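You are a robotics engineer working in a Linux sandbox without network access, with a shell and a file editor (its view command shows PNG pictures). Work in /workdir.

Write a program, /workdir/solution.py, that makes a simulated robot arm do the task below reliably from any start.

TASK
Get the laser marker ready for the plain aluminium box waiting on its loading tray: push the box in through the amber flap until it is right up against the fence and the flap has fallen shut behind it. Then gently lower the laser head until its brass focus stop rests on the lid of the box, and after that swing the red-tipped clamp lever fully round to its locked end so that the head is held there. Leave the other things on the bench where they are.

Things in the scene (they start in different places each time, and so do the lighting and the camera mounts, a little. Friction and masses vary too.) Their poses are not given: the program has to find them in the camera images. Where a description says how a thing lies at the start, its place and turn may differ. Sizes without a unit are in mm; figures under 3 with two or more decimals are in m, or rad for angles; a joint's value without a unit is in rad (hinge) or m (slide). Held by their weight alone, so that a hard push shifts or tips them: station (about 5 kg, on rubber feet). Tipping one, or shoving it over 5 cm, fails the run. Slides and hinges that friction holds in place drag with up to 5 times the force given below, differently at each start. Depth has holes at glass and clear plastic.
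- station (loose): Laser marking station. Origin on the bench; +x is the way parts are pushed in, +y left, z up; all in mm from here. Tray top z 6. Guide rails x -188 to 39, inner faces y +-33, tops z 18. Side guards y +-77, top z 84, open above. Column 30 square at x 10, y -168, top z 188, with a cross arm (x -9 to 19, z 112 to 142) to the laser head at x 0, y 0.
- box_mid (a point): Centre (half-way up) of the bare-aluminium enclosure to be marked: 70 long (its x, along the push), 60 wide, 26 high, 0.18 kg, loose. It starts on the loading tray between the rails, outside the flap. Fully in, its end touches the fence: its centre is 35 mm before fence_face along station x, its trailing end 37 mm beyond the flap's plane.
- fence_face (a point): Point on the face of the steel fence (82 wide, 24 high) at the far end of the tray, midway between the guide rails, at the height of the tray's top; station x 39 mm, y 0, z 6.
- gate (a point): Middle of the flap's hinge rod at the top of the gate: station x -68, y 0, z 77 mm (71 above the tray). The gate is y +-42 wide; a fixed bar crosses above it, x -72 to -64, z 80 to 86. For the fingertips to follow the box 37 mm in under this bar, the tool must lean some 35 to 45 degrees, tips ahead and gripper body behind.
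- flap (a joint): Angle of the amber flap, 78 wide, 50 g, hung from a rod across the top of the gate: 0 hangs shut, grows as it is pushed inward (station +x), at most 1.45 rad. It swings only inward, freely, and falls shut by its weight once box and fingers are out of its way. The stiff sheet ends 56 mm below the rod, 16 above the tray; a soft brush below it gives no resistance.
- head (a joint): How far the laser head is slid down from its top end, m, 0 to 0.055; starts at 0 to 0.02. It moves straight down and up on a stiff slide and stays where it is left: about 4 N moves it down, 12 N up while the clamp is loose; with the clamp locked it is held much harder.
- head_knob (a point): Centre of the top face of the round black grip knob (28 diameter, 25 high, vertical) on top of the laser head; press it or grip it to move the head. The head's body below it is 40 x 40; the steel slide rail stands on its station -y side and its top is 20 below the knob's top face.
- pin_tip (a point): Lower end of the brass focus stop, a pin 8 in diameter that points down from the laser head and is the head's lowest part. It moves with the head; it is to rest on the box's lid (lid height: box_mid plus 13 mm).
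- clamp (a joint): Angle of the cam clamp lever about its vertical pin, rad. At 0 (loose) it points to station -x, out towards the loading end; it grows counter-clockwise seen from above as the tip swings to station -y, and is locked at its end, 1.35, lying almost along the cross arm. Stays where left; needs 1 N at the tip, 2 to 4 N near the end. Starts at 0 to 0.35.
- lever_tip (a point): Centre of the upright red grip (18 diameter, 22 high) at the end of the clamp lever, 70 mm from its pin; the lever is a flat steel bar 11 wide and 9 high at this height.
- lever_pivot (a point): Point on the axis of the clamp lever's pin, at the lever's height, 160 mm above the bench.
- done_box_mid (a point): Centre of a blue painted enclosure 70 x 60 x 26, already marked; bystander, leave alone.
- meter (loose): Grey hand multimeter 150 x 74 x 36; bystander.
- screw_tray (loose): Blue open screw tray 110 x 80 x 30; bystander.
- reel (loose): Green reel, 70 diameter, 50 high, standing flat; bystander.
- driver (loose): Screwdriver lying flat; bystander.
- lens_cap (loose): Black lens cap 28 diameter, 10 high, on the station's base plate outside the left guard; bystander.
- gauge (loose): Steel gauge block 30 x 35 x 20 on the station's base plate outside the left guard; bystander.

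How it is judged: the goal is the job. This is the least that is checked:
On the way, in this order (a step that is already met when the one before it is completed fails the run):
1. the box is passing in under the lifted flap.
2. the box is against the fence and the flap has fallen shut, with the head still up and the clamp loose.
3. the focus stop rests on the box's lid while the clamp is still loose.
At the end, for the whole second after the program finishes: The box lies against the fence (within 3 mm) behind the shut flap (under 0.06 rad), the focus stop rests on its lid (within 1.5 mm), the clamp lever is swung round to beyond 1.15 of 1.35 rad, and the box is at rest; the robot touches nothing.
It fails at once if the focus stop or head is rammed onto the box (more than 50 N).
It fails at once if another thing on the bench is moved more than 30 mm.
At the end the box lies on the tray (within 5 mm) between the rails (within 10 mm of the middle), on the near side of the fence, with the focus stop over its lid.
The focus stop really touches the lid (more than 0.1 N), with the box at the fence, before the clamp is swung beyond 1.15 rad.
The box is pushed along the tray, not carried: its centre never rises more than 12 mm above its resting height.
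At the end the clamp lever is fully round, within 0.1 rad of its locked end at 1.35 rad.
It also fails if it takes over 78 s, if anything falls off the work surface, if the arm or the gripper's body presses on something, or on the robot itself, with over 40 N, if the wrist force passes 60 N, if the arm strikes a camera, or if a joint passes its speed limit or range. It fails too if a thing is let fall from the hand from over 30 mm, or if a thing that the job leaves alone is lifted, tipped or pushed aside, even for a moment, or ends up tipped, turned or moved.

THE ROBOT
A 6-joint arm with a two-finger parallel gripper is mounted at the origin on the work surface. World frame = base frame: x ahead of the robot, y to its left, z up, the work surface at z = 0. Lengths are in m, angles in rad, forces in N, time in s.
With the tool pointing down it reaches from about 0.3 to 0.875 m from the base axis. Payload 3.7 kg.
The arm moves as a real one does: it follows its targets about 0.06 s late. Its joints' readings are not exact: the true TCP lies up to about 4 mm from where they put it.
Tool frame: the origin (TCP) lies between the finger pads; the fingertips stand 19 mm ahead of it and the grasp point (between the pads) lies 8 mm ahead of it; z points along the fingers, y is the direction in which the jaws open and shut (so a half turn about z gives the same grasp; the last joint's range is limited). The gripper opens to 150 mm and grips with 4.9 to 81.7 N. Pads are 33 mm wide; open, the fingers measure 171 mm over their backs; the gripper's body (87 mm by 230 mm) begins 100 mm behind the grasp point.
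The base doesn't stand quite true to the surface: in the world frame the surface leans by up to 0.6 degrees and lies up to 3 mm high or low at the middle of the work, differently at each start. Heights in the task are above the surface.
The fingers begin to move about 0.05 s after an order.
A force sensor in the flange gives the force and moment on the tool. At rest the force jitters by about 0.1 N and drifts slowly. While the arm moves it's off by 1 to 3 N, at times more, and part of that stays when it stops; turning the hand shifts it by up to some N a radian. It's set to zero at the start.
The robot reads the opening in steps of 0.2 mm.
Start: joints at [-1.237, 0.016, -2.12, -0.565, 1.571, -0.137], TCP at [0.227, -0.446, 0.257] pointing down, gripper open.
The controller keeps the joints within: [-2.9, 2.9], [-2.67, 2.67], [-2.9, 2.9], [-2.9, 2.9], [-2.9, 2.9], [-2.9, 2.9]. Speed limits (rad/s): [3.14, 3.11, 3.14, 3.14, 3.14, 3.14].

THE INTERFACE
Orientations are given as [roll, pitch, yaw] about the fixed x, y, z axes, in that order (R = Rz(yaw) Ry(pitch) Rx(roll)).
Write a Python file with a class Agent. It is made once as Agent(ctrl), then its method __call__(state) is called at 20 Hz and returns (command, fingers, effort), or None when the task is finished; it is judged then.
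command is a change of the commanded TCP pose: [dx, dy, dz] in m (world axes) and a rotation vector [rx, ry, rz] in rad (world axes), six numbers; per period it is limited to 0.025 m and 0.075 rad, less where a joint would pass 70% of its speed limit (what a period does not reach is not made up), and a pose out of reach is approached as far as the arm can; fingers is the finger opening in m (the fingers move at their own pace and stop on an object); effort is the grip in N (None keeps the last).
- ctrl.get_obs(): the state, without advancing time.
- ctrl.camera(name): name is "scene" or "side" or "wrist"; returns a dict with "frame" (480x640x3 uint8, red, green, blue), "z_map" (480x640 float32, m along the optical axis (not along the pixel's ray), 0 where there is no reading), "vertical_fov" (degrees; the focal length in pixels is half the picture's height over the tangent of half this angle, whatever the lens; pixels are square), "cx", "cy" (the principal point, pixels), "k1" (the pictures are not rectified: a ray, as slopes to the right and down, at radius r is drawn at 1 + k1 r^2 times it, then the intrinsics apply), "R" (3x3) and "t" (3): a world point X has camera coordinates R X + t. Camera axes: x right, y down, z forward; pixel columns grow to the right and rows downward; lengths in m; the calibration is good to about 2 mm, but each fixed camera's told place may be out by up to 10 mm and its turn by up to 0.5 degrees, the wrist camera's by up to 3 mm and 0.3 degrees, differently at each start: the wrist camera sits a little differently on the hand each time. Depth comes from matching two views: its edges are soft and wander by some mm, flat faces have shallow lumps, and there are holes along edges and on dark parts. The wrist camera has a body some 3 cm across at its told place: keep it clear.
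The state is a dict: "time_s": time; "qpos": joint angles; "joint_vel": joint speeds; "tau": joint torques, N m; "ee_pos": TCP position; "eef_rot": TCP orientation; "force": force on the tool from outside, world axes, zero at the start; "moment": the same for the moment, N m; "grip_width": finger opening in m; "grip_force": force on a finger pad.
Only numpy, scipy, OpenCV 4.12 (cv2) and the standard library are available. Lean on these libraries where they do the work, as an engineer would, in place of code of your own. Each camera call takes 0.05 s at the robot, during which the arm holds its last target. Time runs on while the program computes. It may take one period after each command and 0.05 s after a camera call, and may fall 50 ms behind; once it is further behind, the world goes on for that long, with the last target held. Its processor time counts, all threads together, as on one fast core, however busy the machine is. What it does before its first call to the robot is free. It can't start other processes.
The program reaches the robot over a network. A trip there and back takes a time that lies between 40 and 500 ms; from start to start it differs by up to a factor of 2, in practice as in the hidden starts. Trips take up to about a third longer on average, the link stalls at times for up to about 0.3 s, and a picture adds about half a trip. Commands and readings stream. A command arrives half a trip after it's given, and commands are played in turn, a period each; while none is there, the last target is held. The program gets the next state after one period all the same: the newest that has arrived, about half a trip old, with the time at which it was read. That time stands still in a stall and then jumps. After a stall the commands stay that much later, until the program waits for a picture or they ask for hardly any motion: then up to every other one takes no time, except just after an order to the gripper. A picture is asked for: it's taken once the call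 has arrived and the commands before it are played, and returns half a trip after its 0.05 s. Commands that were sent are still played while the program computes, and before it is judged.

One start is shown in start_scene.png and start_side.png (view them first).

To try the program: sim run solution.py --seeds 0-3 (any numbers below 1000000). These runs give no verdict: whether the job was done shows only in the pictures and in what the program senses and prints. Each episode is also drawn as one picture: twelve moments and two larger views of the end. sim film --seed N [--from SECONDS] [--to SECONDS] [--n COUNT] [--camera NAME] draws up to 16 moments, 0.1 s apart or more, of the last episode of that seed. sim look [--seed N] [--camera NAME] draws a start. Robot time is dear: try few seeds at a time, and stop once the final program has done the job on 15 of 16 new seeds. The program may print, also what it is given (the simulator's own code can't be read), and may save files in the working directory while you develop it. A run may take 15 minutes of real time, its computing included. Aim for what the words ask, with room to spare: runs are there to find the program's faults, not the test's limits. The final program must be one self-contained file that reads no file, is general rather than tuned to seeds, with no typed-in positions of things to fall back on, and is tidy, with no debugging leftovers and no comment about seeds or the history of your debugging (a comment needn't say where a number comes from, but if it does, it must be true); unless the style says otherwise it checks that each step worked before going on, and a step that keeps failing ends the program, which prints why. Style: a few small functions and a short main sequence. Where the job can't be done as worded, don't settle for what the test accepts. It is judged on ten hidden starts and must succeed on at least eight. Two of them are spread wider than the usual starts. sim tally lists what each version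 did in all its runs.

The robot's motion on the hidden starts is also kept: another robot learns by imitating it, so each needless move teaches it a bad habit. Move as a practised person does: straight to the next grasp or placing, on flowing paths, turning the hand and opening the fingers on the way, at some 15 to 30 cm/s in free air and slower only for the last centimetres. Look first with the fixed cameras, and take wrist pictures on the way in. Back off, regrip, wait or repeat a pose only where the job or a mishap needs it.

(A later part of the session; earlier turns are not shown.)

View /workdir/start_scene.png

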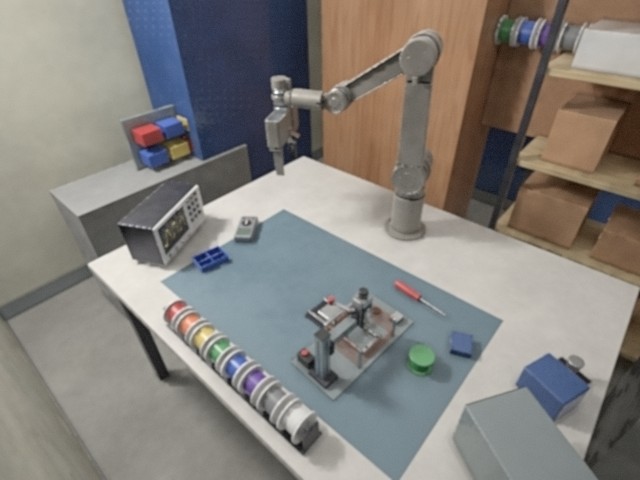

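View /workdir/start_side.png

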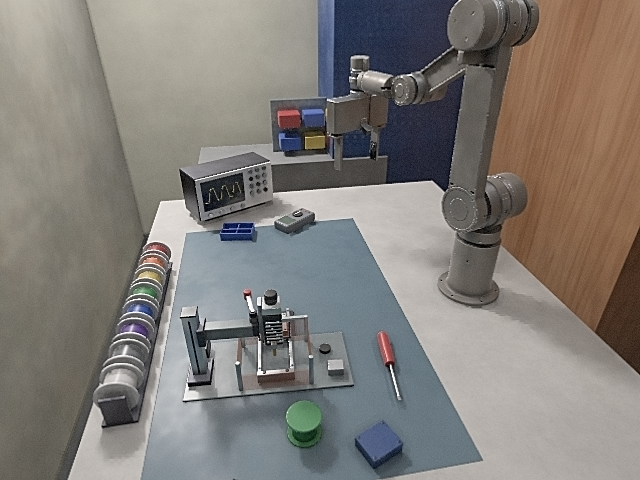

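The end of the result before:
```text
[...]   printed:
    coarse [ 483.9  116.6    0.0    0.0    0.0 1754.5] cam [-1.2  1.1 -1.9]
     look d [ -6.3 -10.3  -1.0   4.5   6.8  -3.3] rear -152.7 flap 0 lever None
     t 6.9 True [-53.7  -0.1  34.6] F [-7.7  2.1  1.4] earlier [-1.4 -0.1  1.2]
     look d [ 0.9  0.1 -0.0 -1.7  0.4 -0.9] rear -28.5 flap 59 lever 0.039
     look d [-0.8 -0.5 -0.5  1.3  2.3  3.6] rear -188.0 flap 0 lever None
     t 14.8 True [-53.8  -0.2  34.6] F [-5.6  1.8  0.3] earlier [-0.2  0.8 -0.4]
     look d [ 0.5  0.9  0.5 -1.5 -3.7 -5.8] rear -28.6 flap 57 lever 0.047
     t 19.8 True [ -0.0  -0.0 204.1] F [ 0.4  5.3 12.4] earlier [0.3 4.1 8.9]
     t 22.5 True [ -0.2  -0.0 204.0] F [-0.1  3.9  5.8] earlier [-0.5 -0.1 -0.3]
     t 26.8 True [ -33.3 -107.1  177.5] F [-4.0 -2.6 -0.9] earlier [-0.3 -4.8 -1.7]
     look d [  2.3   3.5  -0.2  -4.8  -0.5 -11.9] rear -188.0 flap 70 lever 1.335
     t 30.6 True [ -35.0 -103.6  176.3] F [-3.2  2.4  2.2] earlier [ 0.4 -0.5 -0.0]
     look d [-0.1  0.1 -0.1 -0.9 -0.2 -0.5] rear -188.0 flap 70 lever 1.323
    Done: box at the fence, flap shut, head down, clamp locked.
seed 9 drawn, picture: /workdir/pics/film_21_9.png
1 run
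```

```bash
cd /workdir; sed -n 14,32p solution.py; sed -n 68,160p solution.py; awk 'length>115' solution.py; sim run solution.py --seeds 100-107 | grep -v drawn
```

```text
PERIOD = 0.05
TRAVEL, ACCELERATION = 0.28, 0.6
TURN_RADIUS = 0.22              # counts the hand's turning as path length
GRIP = 20.0
TRIES = 3

# Fingers, in the tool frame.
TIP_AHEAD, PAD_HALF_WIDTH, SHUT_HALF_THICKNESS = 0.019, 0.0165, 0.0107
TIP_IN_DEPTH_MAP = 0.0153       # depth edges are soft, so the pads look shorter than they are

# Station, in its own frame.
TRAY_END, FLAP_X = -0.188, -0.068
BOX_REAR_HOME, LID_Z = -0.031, 0.032
SKIM_Z = 0.0093                 # the fingers' lowest edge: over the tray, yet under the gate
LEAN_AT_BOX, LEAN_AT_GATE = np.radians([36, 47])
KNOB_DOWN_Z, HEAD_STROKE = 0.185, 0.055
PIVOT = np.array([-0.001, -0.039, 0.16])
LEVER_LENGTH, LEVER_GRIP_RADIUS, LOCKED = 0.07, 0.009, 1.35
SOLIDS = np.array([             # x, y and z ranges, mm


def within(points, x=(-np.inf, np.inf), y=(-np.inf, np.inf), z=(-np.inf, np.inf)):
    low, high = np.transpose([x, y, z])
    return points[((points > low) & (points < high)).all(axis=1)]


def thin(points, count):
    return points[::max(1, len(points) // count)]


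def to_station(points, station):
    """A station pose is its origin followed by its roll, pitch and yaw."""
    return (points - station[:3]) @ Rotation.from_euler("xyz", station[3:]).as_matrix()


def facing(solids, eye):
    """The faces of these solids that are turned towards the eye, each as a flat solid."""
    faces = []
    for bound in range(6):
        axis, outward = bound // 2, bound % 2 * 2 - 1
        face = solids[outward * (eye[axis] - solids[:, bound]) > 0]
        face[:, bound ^ 1] = face[:, bound]
        faces.append(face)
    return np.vstack(faces)


def misfit(points, solids):
    """Distance of each point from the nearest solid."""
    bounds, points = solids.T[..., None], points.T[:, None]
    gap = points - np.clip(points, bounds[::2], bounds[1::2])
    return np.sqrt((gap ** 2).sum(axis=0).min(axis=0))


def robust_fit(residual, guess, scale):
    return least_squares(residual, guess, loss="soft_l1", f_scale=scale, ftol=1e-3, max_nfev=15).x


def above_bench(shot):
    """The points in the arm's reach, with their heights measured from the bench."""
    points = within(point_cloud(shot, 2), z=(-0.04, 0.25))
    points = points[np.abs(np.hypot(points[:, 0], points[:, 1]) - 0.6) < 0.35]
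    low = thin(within(points, z=(-0.04, 0.04)), 500)
    plane = robust_fit(lambda p: low[:, :2] @ p[:2] + p[2] - low[:, 2], np.zeros(3), 0.003)
    points[:, 2] -= points[:, :2] @ plane[:2] + plane[2]
    return points


def find_station(shots):
    """Rough station pose: of all tall things, either way round, the best match to its gantry."""
    points = np.vstack([above_bench(shot) for shot in shots])
    tall = within(points, z=(0.12, 0.24))
    cells = tuple(((tall[:, :2] + 1) / 0.015).astype(int).T)
    counts = np.zeros((134, 134))
    np.add.at(counts, cells, 1)
    labels = ndimage.label(counts >= 2, np.ones((3, 3)))[0][cells]
    best, best_score = None, 0.5
    for label in np.flatnonzero(np.bincount(labels)[1:] > 100) + 1:
        thing = tall[labels == label, :2]
        middle = thing.mean(axis=0)
        axis = np.linalg.svd(thing - middle, full_matrices=False)[2][0]
        near = points[np.linalg.norm(points[:, :2] - middle, axis=1) < 0.14]
        near = thin(within(near, z=(0.05, 0.24)), 300)
        for left in (axis, -axis):
            guess = [*(middle + 0.075 * left), np.arctan2(-left[0], left[1])]
            x, y, yaw = robust_fit(lambda p: misfit(to_station(near, np.r_[p[:2], 0, 0, 0, p[2]]), SOLIDS), guess, 0.006)
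            station = np.array([x, y, 0, 0, 0, yaw])
            score = np.mean(misfit(to_station(near, station), SOLIDS) < 0.01)
            if score > best_score:
                best, best_score = station, score
    if best is None:
        raise Failure("the station is not to be seen on the bench")
    return best


def refine_station(points, eye, station):
    """Station pose fitted to a wrist view, leaving out the box and the moving parts above."""
    low = within(to_station(points, station), x=(-0.3, 0.1), y=(-0.2, 0.2), z=(-0.03, 0.03))
    station = station + [0, 0, np.percentile(low[:, 2], 25), 0, 0, 0]
    faces = facing(SOLIDS, to_station(eye, station))
    for scale in (0.008, 0.003, 0.001, 0.001):
        x, y, z = to_station(points, station).T
        box = (np.abs(y) < np.where(z > 0.022, 0.05, 0.031)) & (z > 0.009) & (z < LID_Z + 0.01)
        usable = (np.abs(x + 0.07) < 0.15) & (np.abs(y + 0.06) < 0.15) & (z < 0.15) & ~box
        raised = usable & (z > 0.012)
        if raised.sum() < 200:
            raise Failure("the wrist camera does not see the station")
        sample = np.vstack([thin(points[raised], 450), thin(points[usable & ~raised], 250)])
        station = robust_fit(lambda p: misfit(to_station(sample, p), faces), station, scale)
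    if np.mean(misfit(to_station(sample, station), faces) < 0.003) < 0.75:
        raise Failure("the wrist view does not match the station")
    return station

            x, y, yaw = robust_fit(lambda p: misfit(to_station(near, np.r_[p[:2], 0, 0, 0, p[2]]), SOLIDS), guess, 0.006)
seed 100: ran (18.32 s, 0.53 s of it while the program computed)
  peaks (forces smoothed over 0.04 s; joint_speed as a share of its limit): {'wrist_N': 19.27, 'joint_speed': 0.27}
  printed:
    Done: box at the fence, flap shut, head down, clamp locked.
seed 101: ran (18.35 s, 0.4 s of it while the program computed)
  peaks (forces smoothed over 0.04 s; joint_speed as a share of its limit): {'wrist_N': 19.27, 'joint_speed': 0.27}
  printed:
    Done: box at the fence, flap shut, head down, clamp locked.
seed 102: ran (19.26 s, 0.36 s of it while the program computed)
  peaks (forces smoothed over 0.04 s; joint_speed as a share of its limit): {'wrist_N': 28.69, 'joint_speed': 0.27}
  printed:
    Done: box at the fence, flap shut, head down, clamp locked.
seed 103: ran (18.86 s, 0.45 s of it while the program computed)
  peaks (forces smoothed over 0.04 s; joint_speed as a share of its limit): {'wrist_N': 20.4, 'joint_speed': 0.26}
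  printed:
    Done: box at the fence, flap shut, head down, clamp locked.
seed 104: ran (19.17 s, 0.42 s of it while the program computed)
  peaks (forces smoothed over 0.04 s; joint_speed as a share of its limit): {'wrist_N': 19.96, 'joint_speed': 0.28}
  printed:
    Done: box at the fence, flap shut, head down, clamp locked.
seed 105: ran (19.47 s, 0.43 s of it while the program computed)
  peaks (forces smoothed over 0.04 s; joint_speed as a share of its limit): {'wrist_N': 26.29, 'joint_speed': 0.27}
  printed:
    Done: box at the fence, flap shut, head down, clamp locked.
seed 106: ran (19.37 s, 0.52 s of it while the program computed)
  peaks (forces smoothed over 0.04 s; joint_speed as a share of its limit): {'wrist_N': 17.87, 'joint_speed': 0.26}
  printed:
    Done: box at the fence, flap shut, head down, clamp locked.
seed 107: ran (18.11 s, 0.44 s of it while the program computed)
  peaks (forces smoothed over 0.04 s; joint_speed as a share of its limit): {'wrist_N': 16.09, 'joint_speed': 0.26}
  printed:
    Done: box at the fence, flap shut, head down, clamp locked.
8 run
```

```bash
cd /workdir; sed 's/^            if score > best_score:/            print(round(score,2),end=" ")\n&/' solution.py > sol_p.py; python3 - <<'E'
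from sol_p import *
import pickle,glob
for i in range(8):
    d=pickle.load(open(f'data/s{i}.pkl','rb')); print(find_station([d['scene'],d['side']]).round(3))
for f in glob.glob('data/r_*'):
    s=pickle.load(open(f,'rb'))[2]; print(find_station([s[0][1],s[1][1]]).round(3))
E
sim film --seed 102 --from 4.5 --to 10.5 --n 16 --camera wrist; ls -t pics | head -12
```

```text
0.39 0.39 0.16 0.16 0.45 0.47 0.79 0.86 0.29 0.3 [0.54  0.096 0.    0.    0.    1.267]
0.37 0.38 0.15 0.15 0.75 0.82 0.48 0.49 0.32 0.35 [0.511 0.194 0.    0.    0.    1.867]
0.17 0.19 0.38 0.39 0.15 0.15 0.47 0.47 0.32 0.35 0.8 0.87 [ 0.601 -0.025  0.     0.     0.     1.305]
0.38 0.4 0.14 0.15 0.47 0.48 0.29 0.32 0.8 0.86 [ 0.618 -0.017  0.     0.     0.     1.631]
0.38 0.38 0.13 0.15 0.48 0.48 0.79 0.87 0.28 0.31 [ 0.555 -0.04   0.     0.     0.     1.312]
0.33 0.34 0.12 0.14 0.73 0.8 0.48 0.48 0.29 0.3 [0.537 0.16  0.    0.    0.    1.442]
0.36 0.38 0.14 0.15 0.73 0.82 0.46 0.46 0.3 0.31 [0.507 0.089 0.    0.    0.    1.491]
0.42 0.41 0.14 0.14 0.46 0.47 0.27 0.31 0.72 0.8 [0.602 0.165 0.    0.    0.    1.397]
0.38 0.38 0.13 0.15 0.48 0.48 0.79 0.87 0.28 0.31 [ 0.555 -0.04   0.     0.     0.     1.312]
0.39 0.39 0.12 0.15 0.77 0.85 0.44 0.48 0.29 0.32 [0.484 0.117 0.    0.    0.    1.754]
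0.37 0.37 0.12 0.13 0.75 0.83 0.49 0.49 0.32 0.34 [0.527 0.114 0.    0.    0.    1.779]
0.33 0.34 0.12 0.14 0.73 0.8 0.48 0.48 0.29 0.3 [0.537 0.16  0.    0.    0.    1.442]
0.17 0.19 0.38 0.39 0.15 0.15 0.47 0.47 0.32 0.35 0.8 0.87 [ 0.601 -0.025  0.     0.     0.     1.305]
picture: /workdir/pics/part_0_102.png
part_0_102.png
film_29_107.png
film_29_106.png
film_29_105.png
film_29_104.png
film_29_103.png
film_29_102.png
film_29_101.png
film_29_100.png
film_21_9.png
e.png
o.png
```

View /workdir/pics/part_0_102.png

```bash
cd /workdir; python3 - <<'E'
import cv2,numpy as np
r=[]
for s in range(100,108):
    im=cv2.imread(f'pics/film_29_{s}.png'); r.append(np.hstack([im[780:1030,120:460],im[830:1080,700:1040]]))
cv2.imwrite('pics/e.png',cv2.resize(np.vstack([np.hstack(r[i:i+2]) for i in(0,2,4,6)]),None,fx=1.4,fy=1.4,interpolation=2))
E
```

View /workdir/pics/e.png

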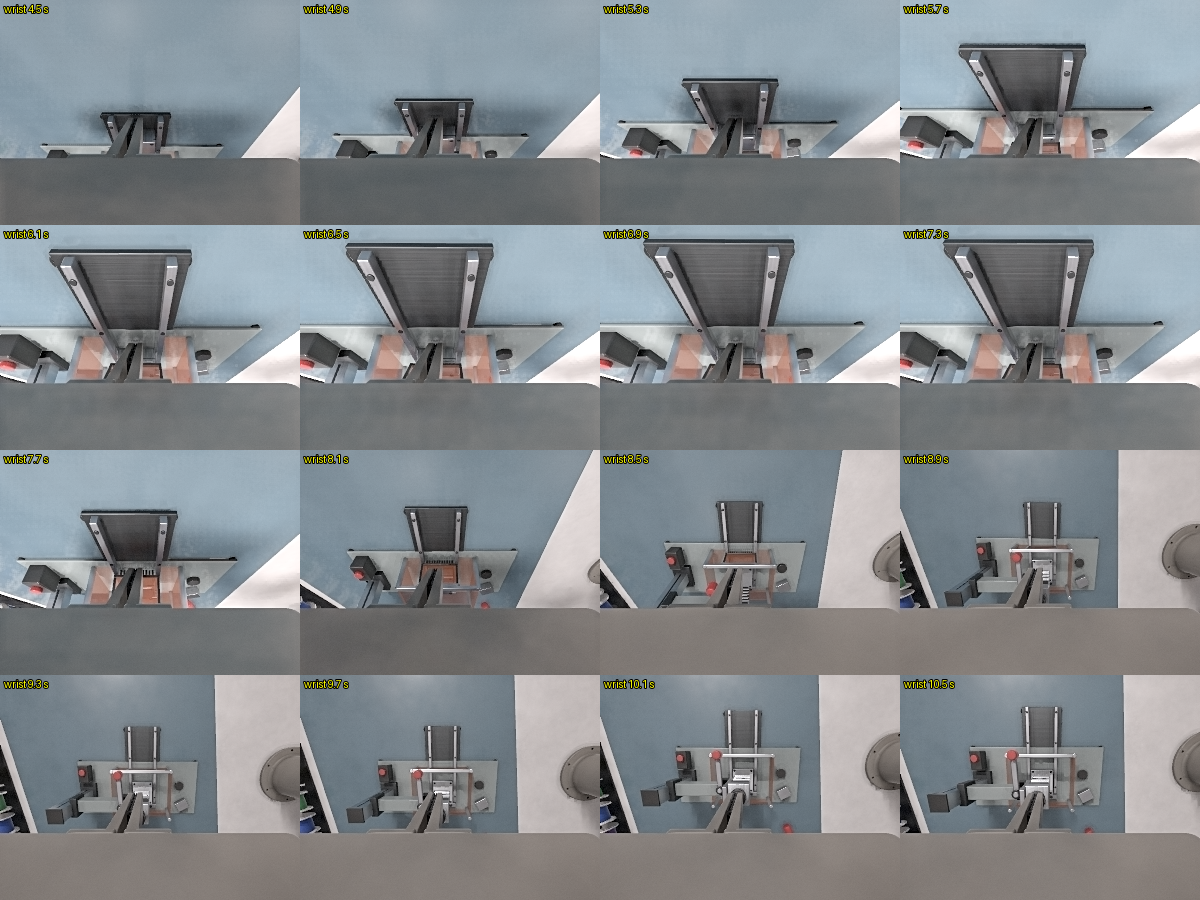

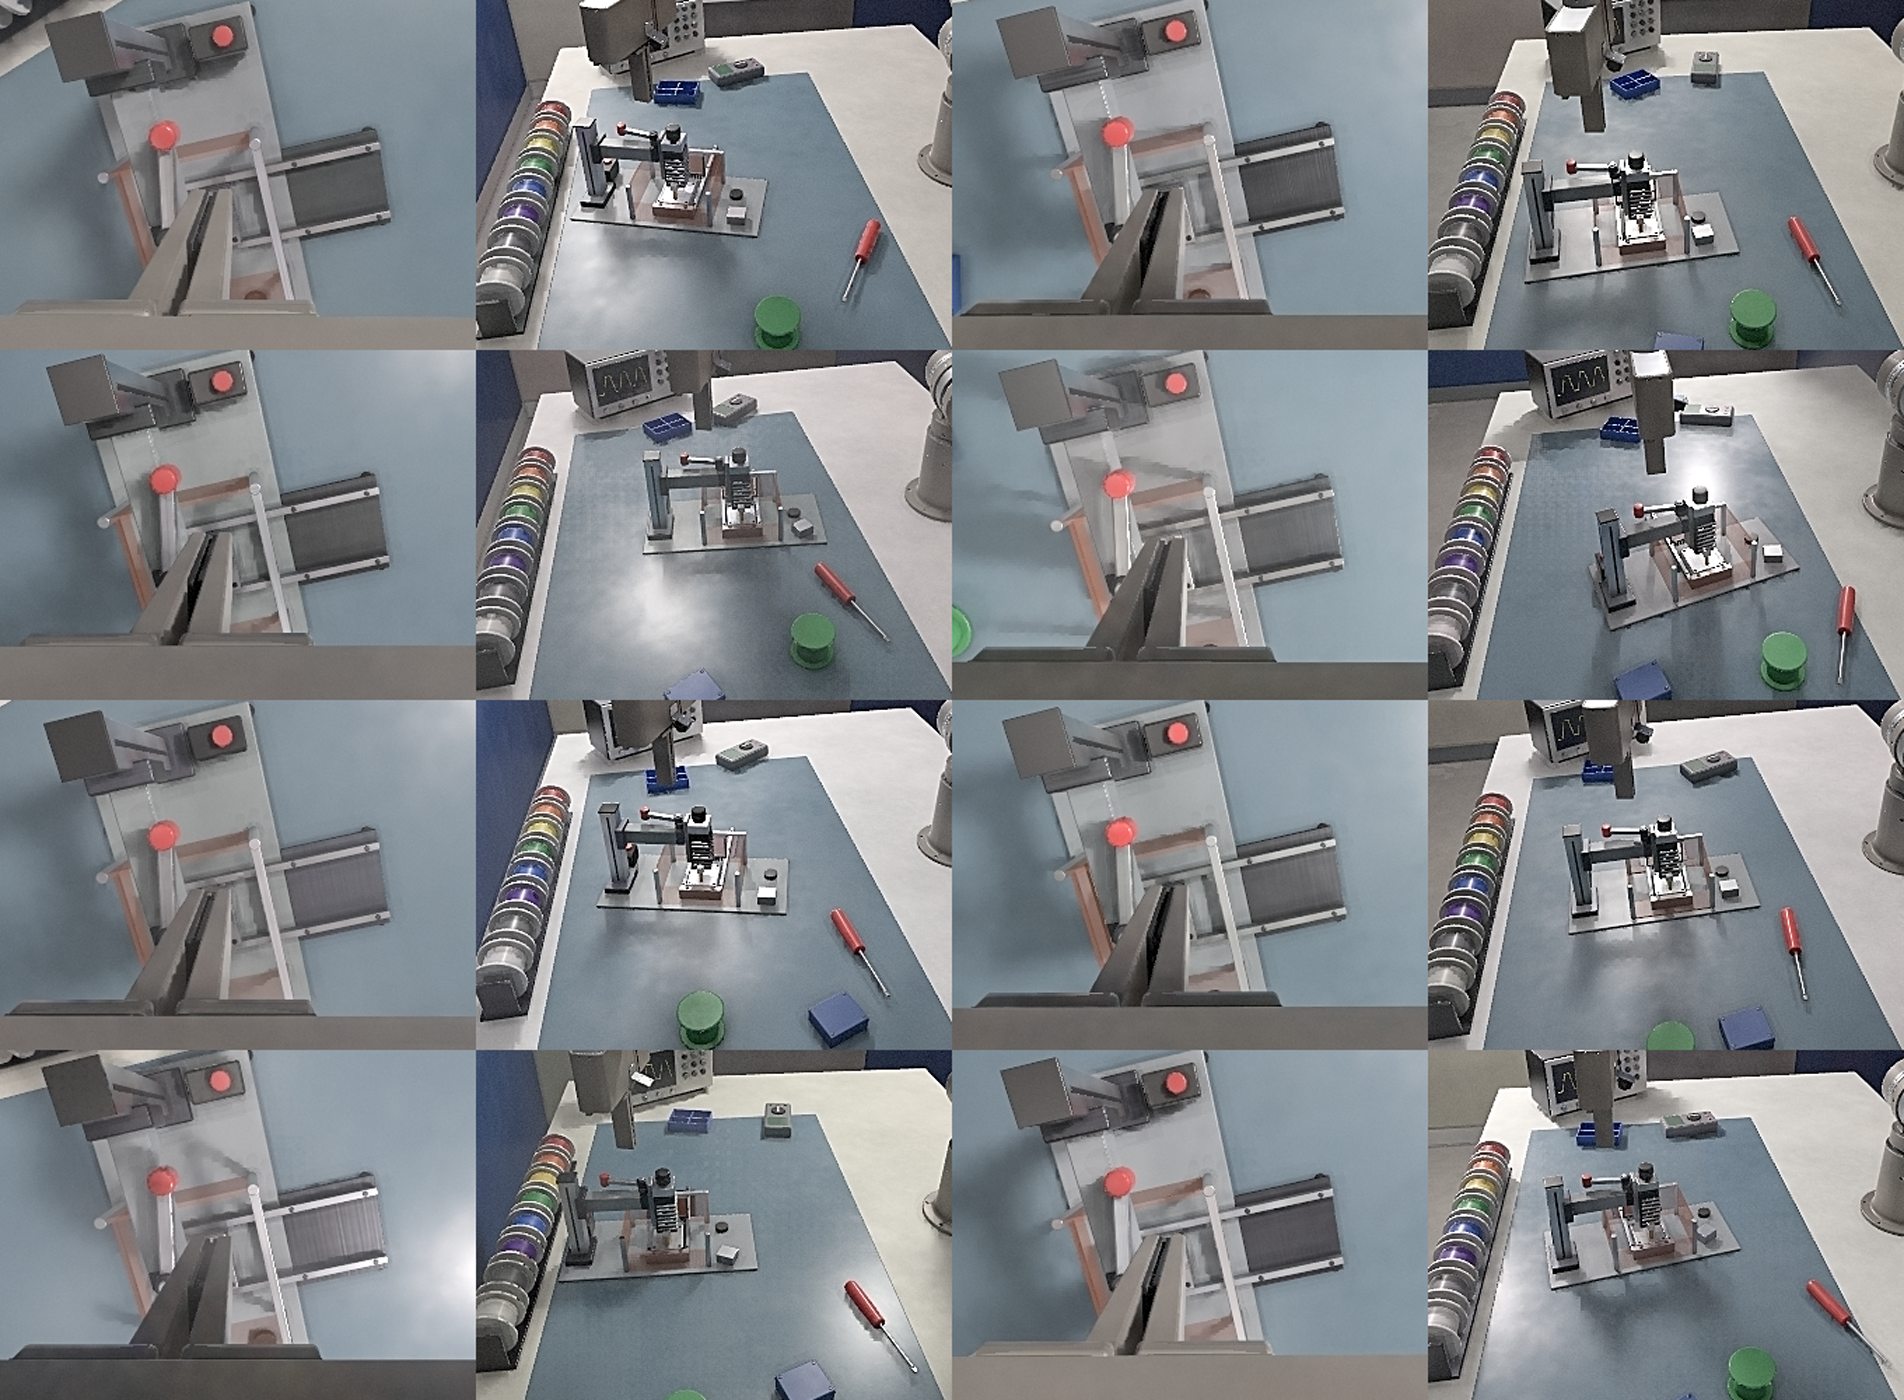

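```bash
cd /workdir; sim run solution.py --seeds 5000-5007 | grep -v -e drawn -e printed; sim tally; python3 - <<'E'
import cv2,numpy as np,glob
r=[]
for s in range(5000,5008):
    im=cv2.imread(glob.glob(f'pics/film_*_{s}.png')[0]); r.append(np.hstack([im[780:1030,120:460],im[830:1080,700:1040]]))
cv2.imwrite('pics/e.png',cv2.resize(np.vstack([np.hstack(r[i:i+2]) for i in(0,2,4,6)]),None,fx=1.4,fy=1.4,interpolation=2))
E
```

View /workdir/pics/e.png

```text
seed 5000: ran (18.22 s, 0.49 s of it while the program computed)
  peaks (forces smoothed over 0.04 s; joint_speed as a share of its limit): {'wrist_N': 19.14, 'joint_speed': 0.28}
    Done: box at the fence, flap shut, head down, clamp locked.
seed 5001: ran (18.32 s, 0.48 s of it while the program computed)
  peaks (forces smoothed over 0.04 s; joint_speed as a share of its limit): {'wrist_N': 19.57, 'joint_speed': 0.26}
    Done: box at the fence, flap shut, head down, clamp locked.
seed 5002: ran (18.77 s, 0.53 s of it while the program computed)
  peaks (forces smoothed over 0.04 s; joint_speed as a share of its limit): {'wrist_N': 20.8, 'joint_speed': 0.34}
    Done: box at the fence, flap shut, head down, clamp locked.
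seed 5003: ran (19.71 s, 0.53 s of it while the program computed)
  peaks (forces smoothed over 0.04 s; joint_speed as a share of its limit): {'wrist_N': 18.29, 'joint_speed': 0.27}
    Done: box at the fence, flap shut, head down, clamp locked.
seed 5004: ran (18.87 s, 0.45 s of it while the program computed)
  peaks (forces smoothed over 0.04 s; joint_speed as a share of its limit): {'wrist_N': 21.18, 'joint_speed': 0.26}
    Done: box at the fence, flap shut, head down, clamp locked.
seed 5005: ran (18.34 s, 0.46 s of it while the program computed)
  peaks (forces smoothed over 0.04 s; joint_speed as a share of its limit): {'wrist_N': 23.41, 'joint_speed': 0.26}
    Done: box at the fence, flap shut, head down, clamp locked.
seed 5006: ran (18.16 s, 0.52 s of it while the program computed)
  peaks (forces smoothed over 0.04 s; joint_speed as a share of its limit): {'wrist_N': 20.23, 'joint_speed': 0.26}
    Done: box at the fence, flap shut, head down, clamp locked.
seed 5007: ran (19.72 s, 0.54 s of it while the program computed)
  peaks (forces smoothed over 0.04 s; joint_speed as a share of its limit): {'wrist_N': 20.48, 'joint_speed': 0.26}
    Done: box at the fence, flap shut, head down, clamp locked.
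8 run
version 1, cap.py: 8 runs, on seeds 0-7; peak wrist force 0 N, highest fall 0 mm, largest shift of a thing to be left alone 0 mm
version 2, ex.py: 2 runs, on seeds 0-1; peak wrist force 2 N, highest fall 0 mm, largest shift of a thing to be left alone 0 mm
version 3, ex.py: 2 runs, on seeds 0-1; peak wrist force 61 N, highest fall 0 mm, largest shift of a thing to be left alone 2 mm
version 4, dev.py: 4 runs, on seeds 0-3; peak wrist force 19 N, highest fall 0 mm, largest shift of a thing to be left alone 0 mm
version 5, dev.py: 4 runs, on seeds 2,4-5,8; peak wrist force 26 N, highest fall 0 mm, largest shift of a thing to be left alone 0 mm
version 6, dev.py: 1 runs, on seeds 9; peak wrist force 21 N, highest fall 0 mm, largest shift of a thing to be left alone 0 mm
version 7, solution.py as it stands: 16 runs, on seeds 100-107,5000-5007; peak wrist force 29 N, highest fall 0 mm, largest shift of a thing to be left alone 0 mm
```

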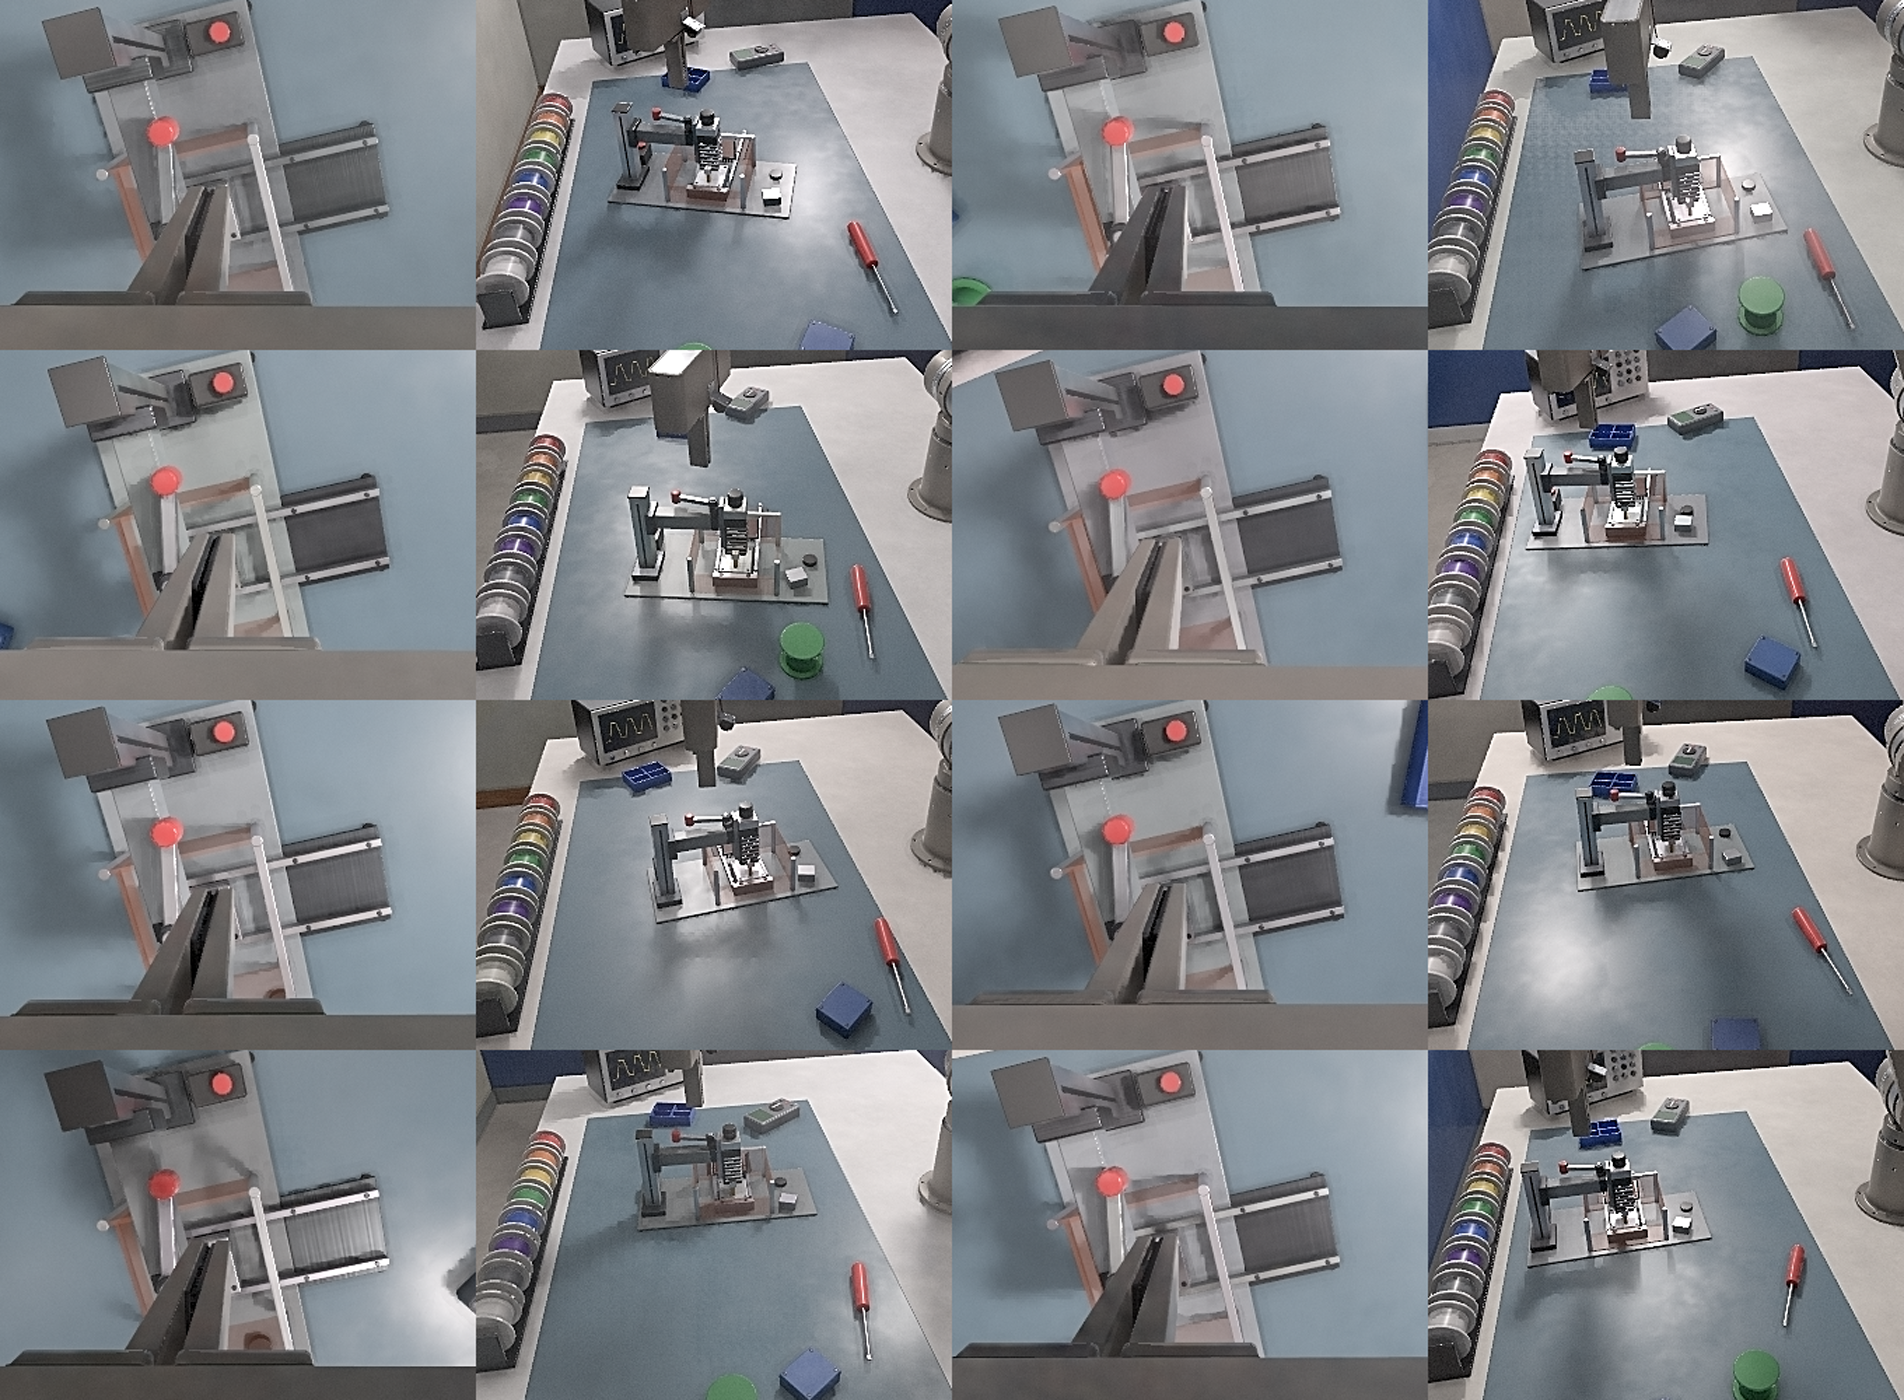

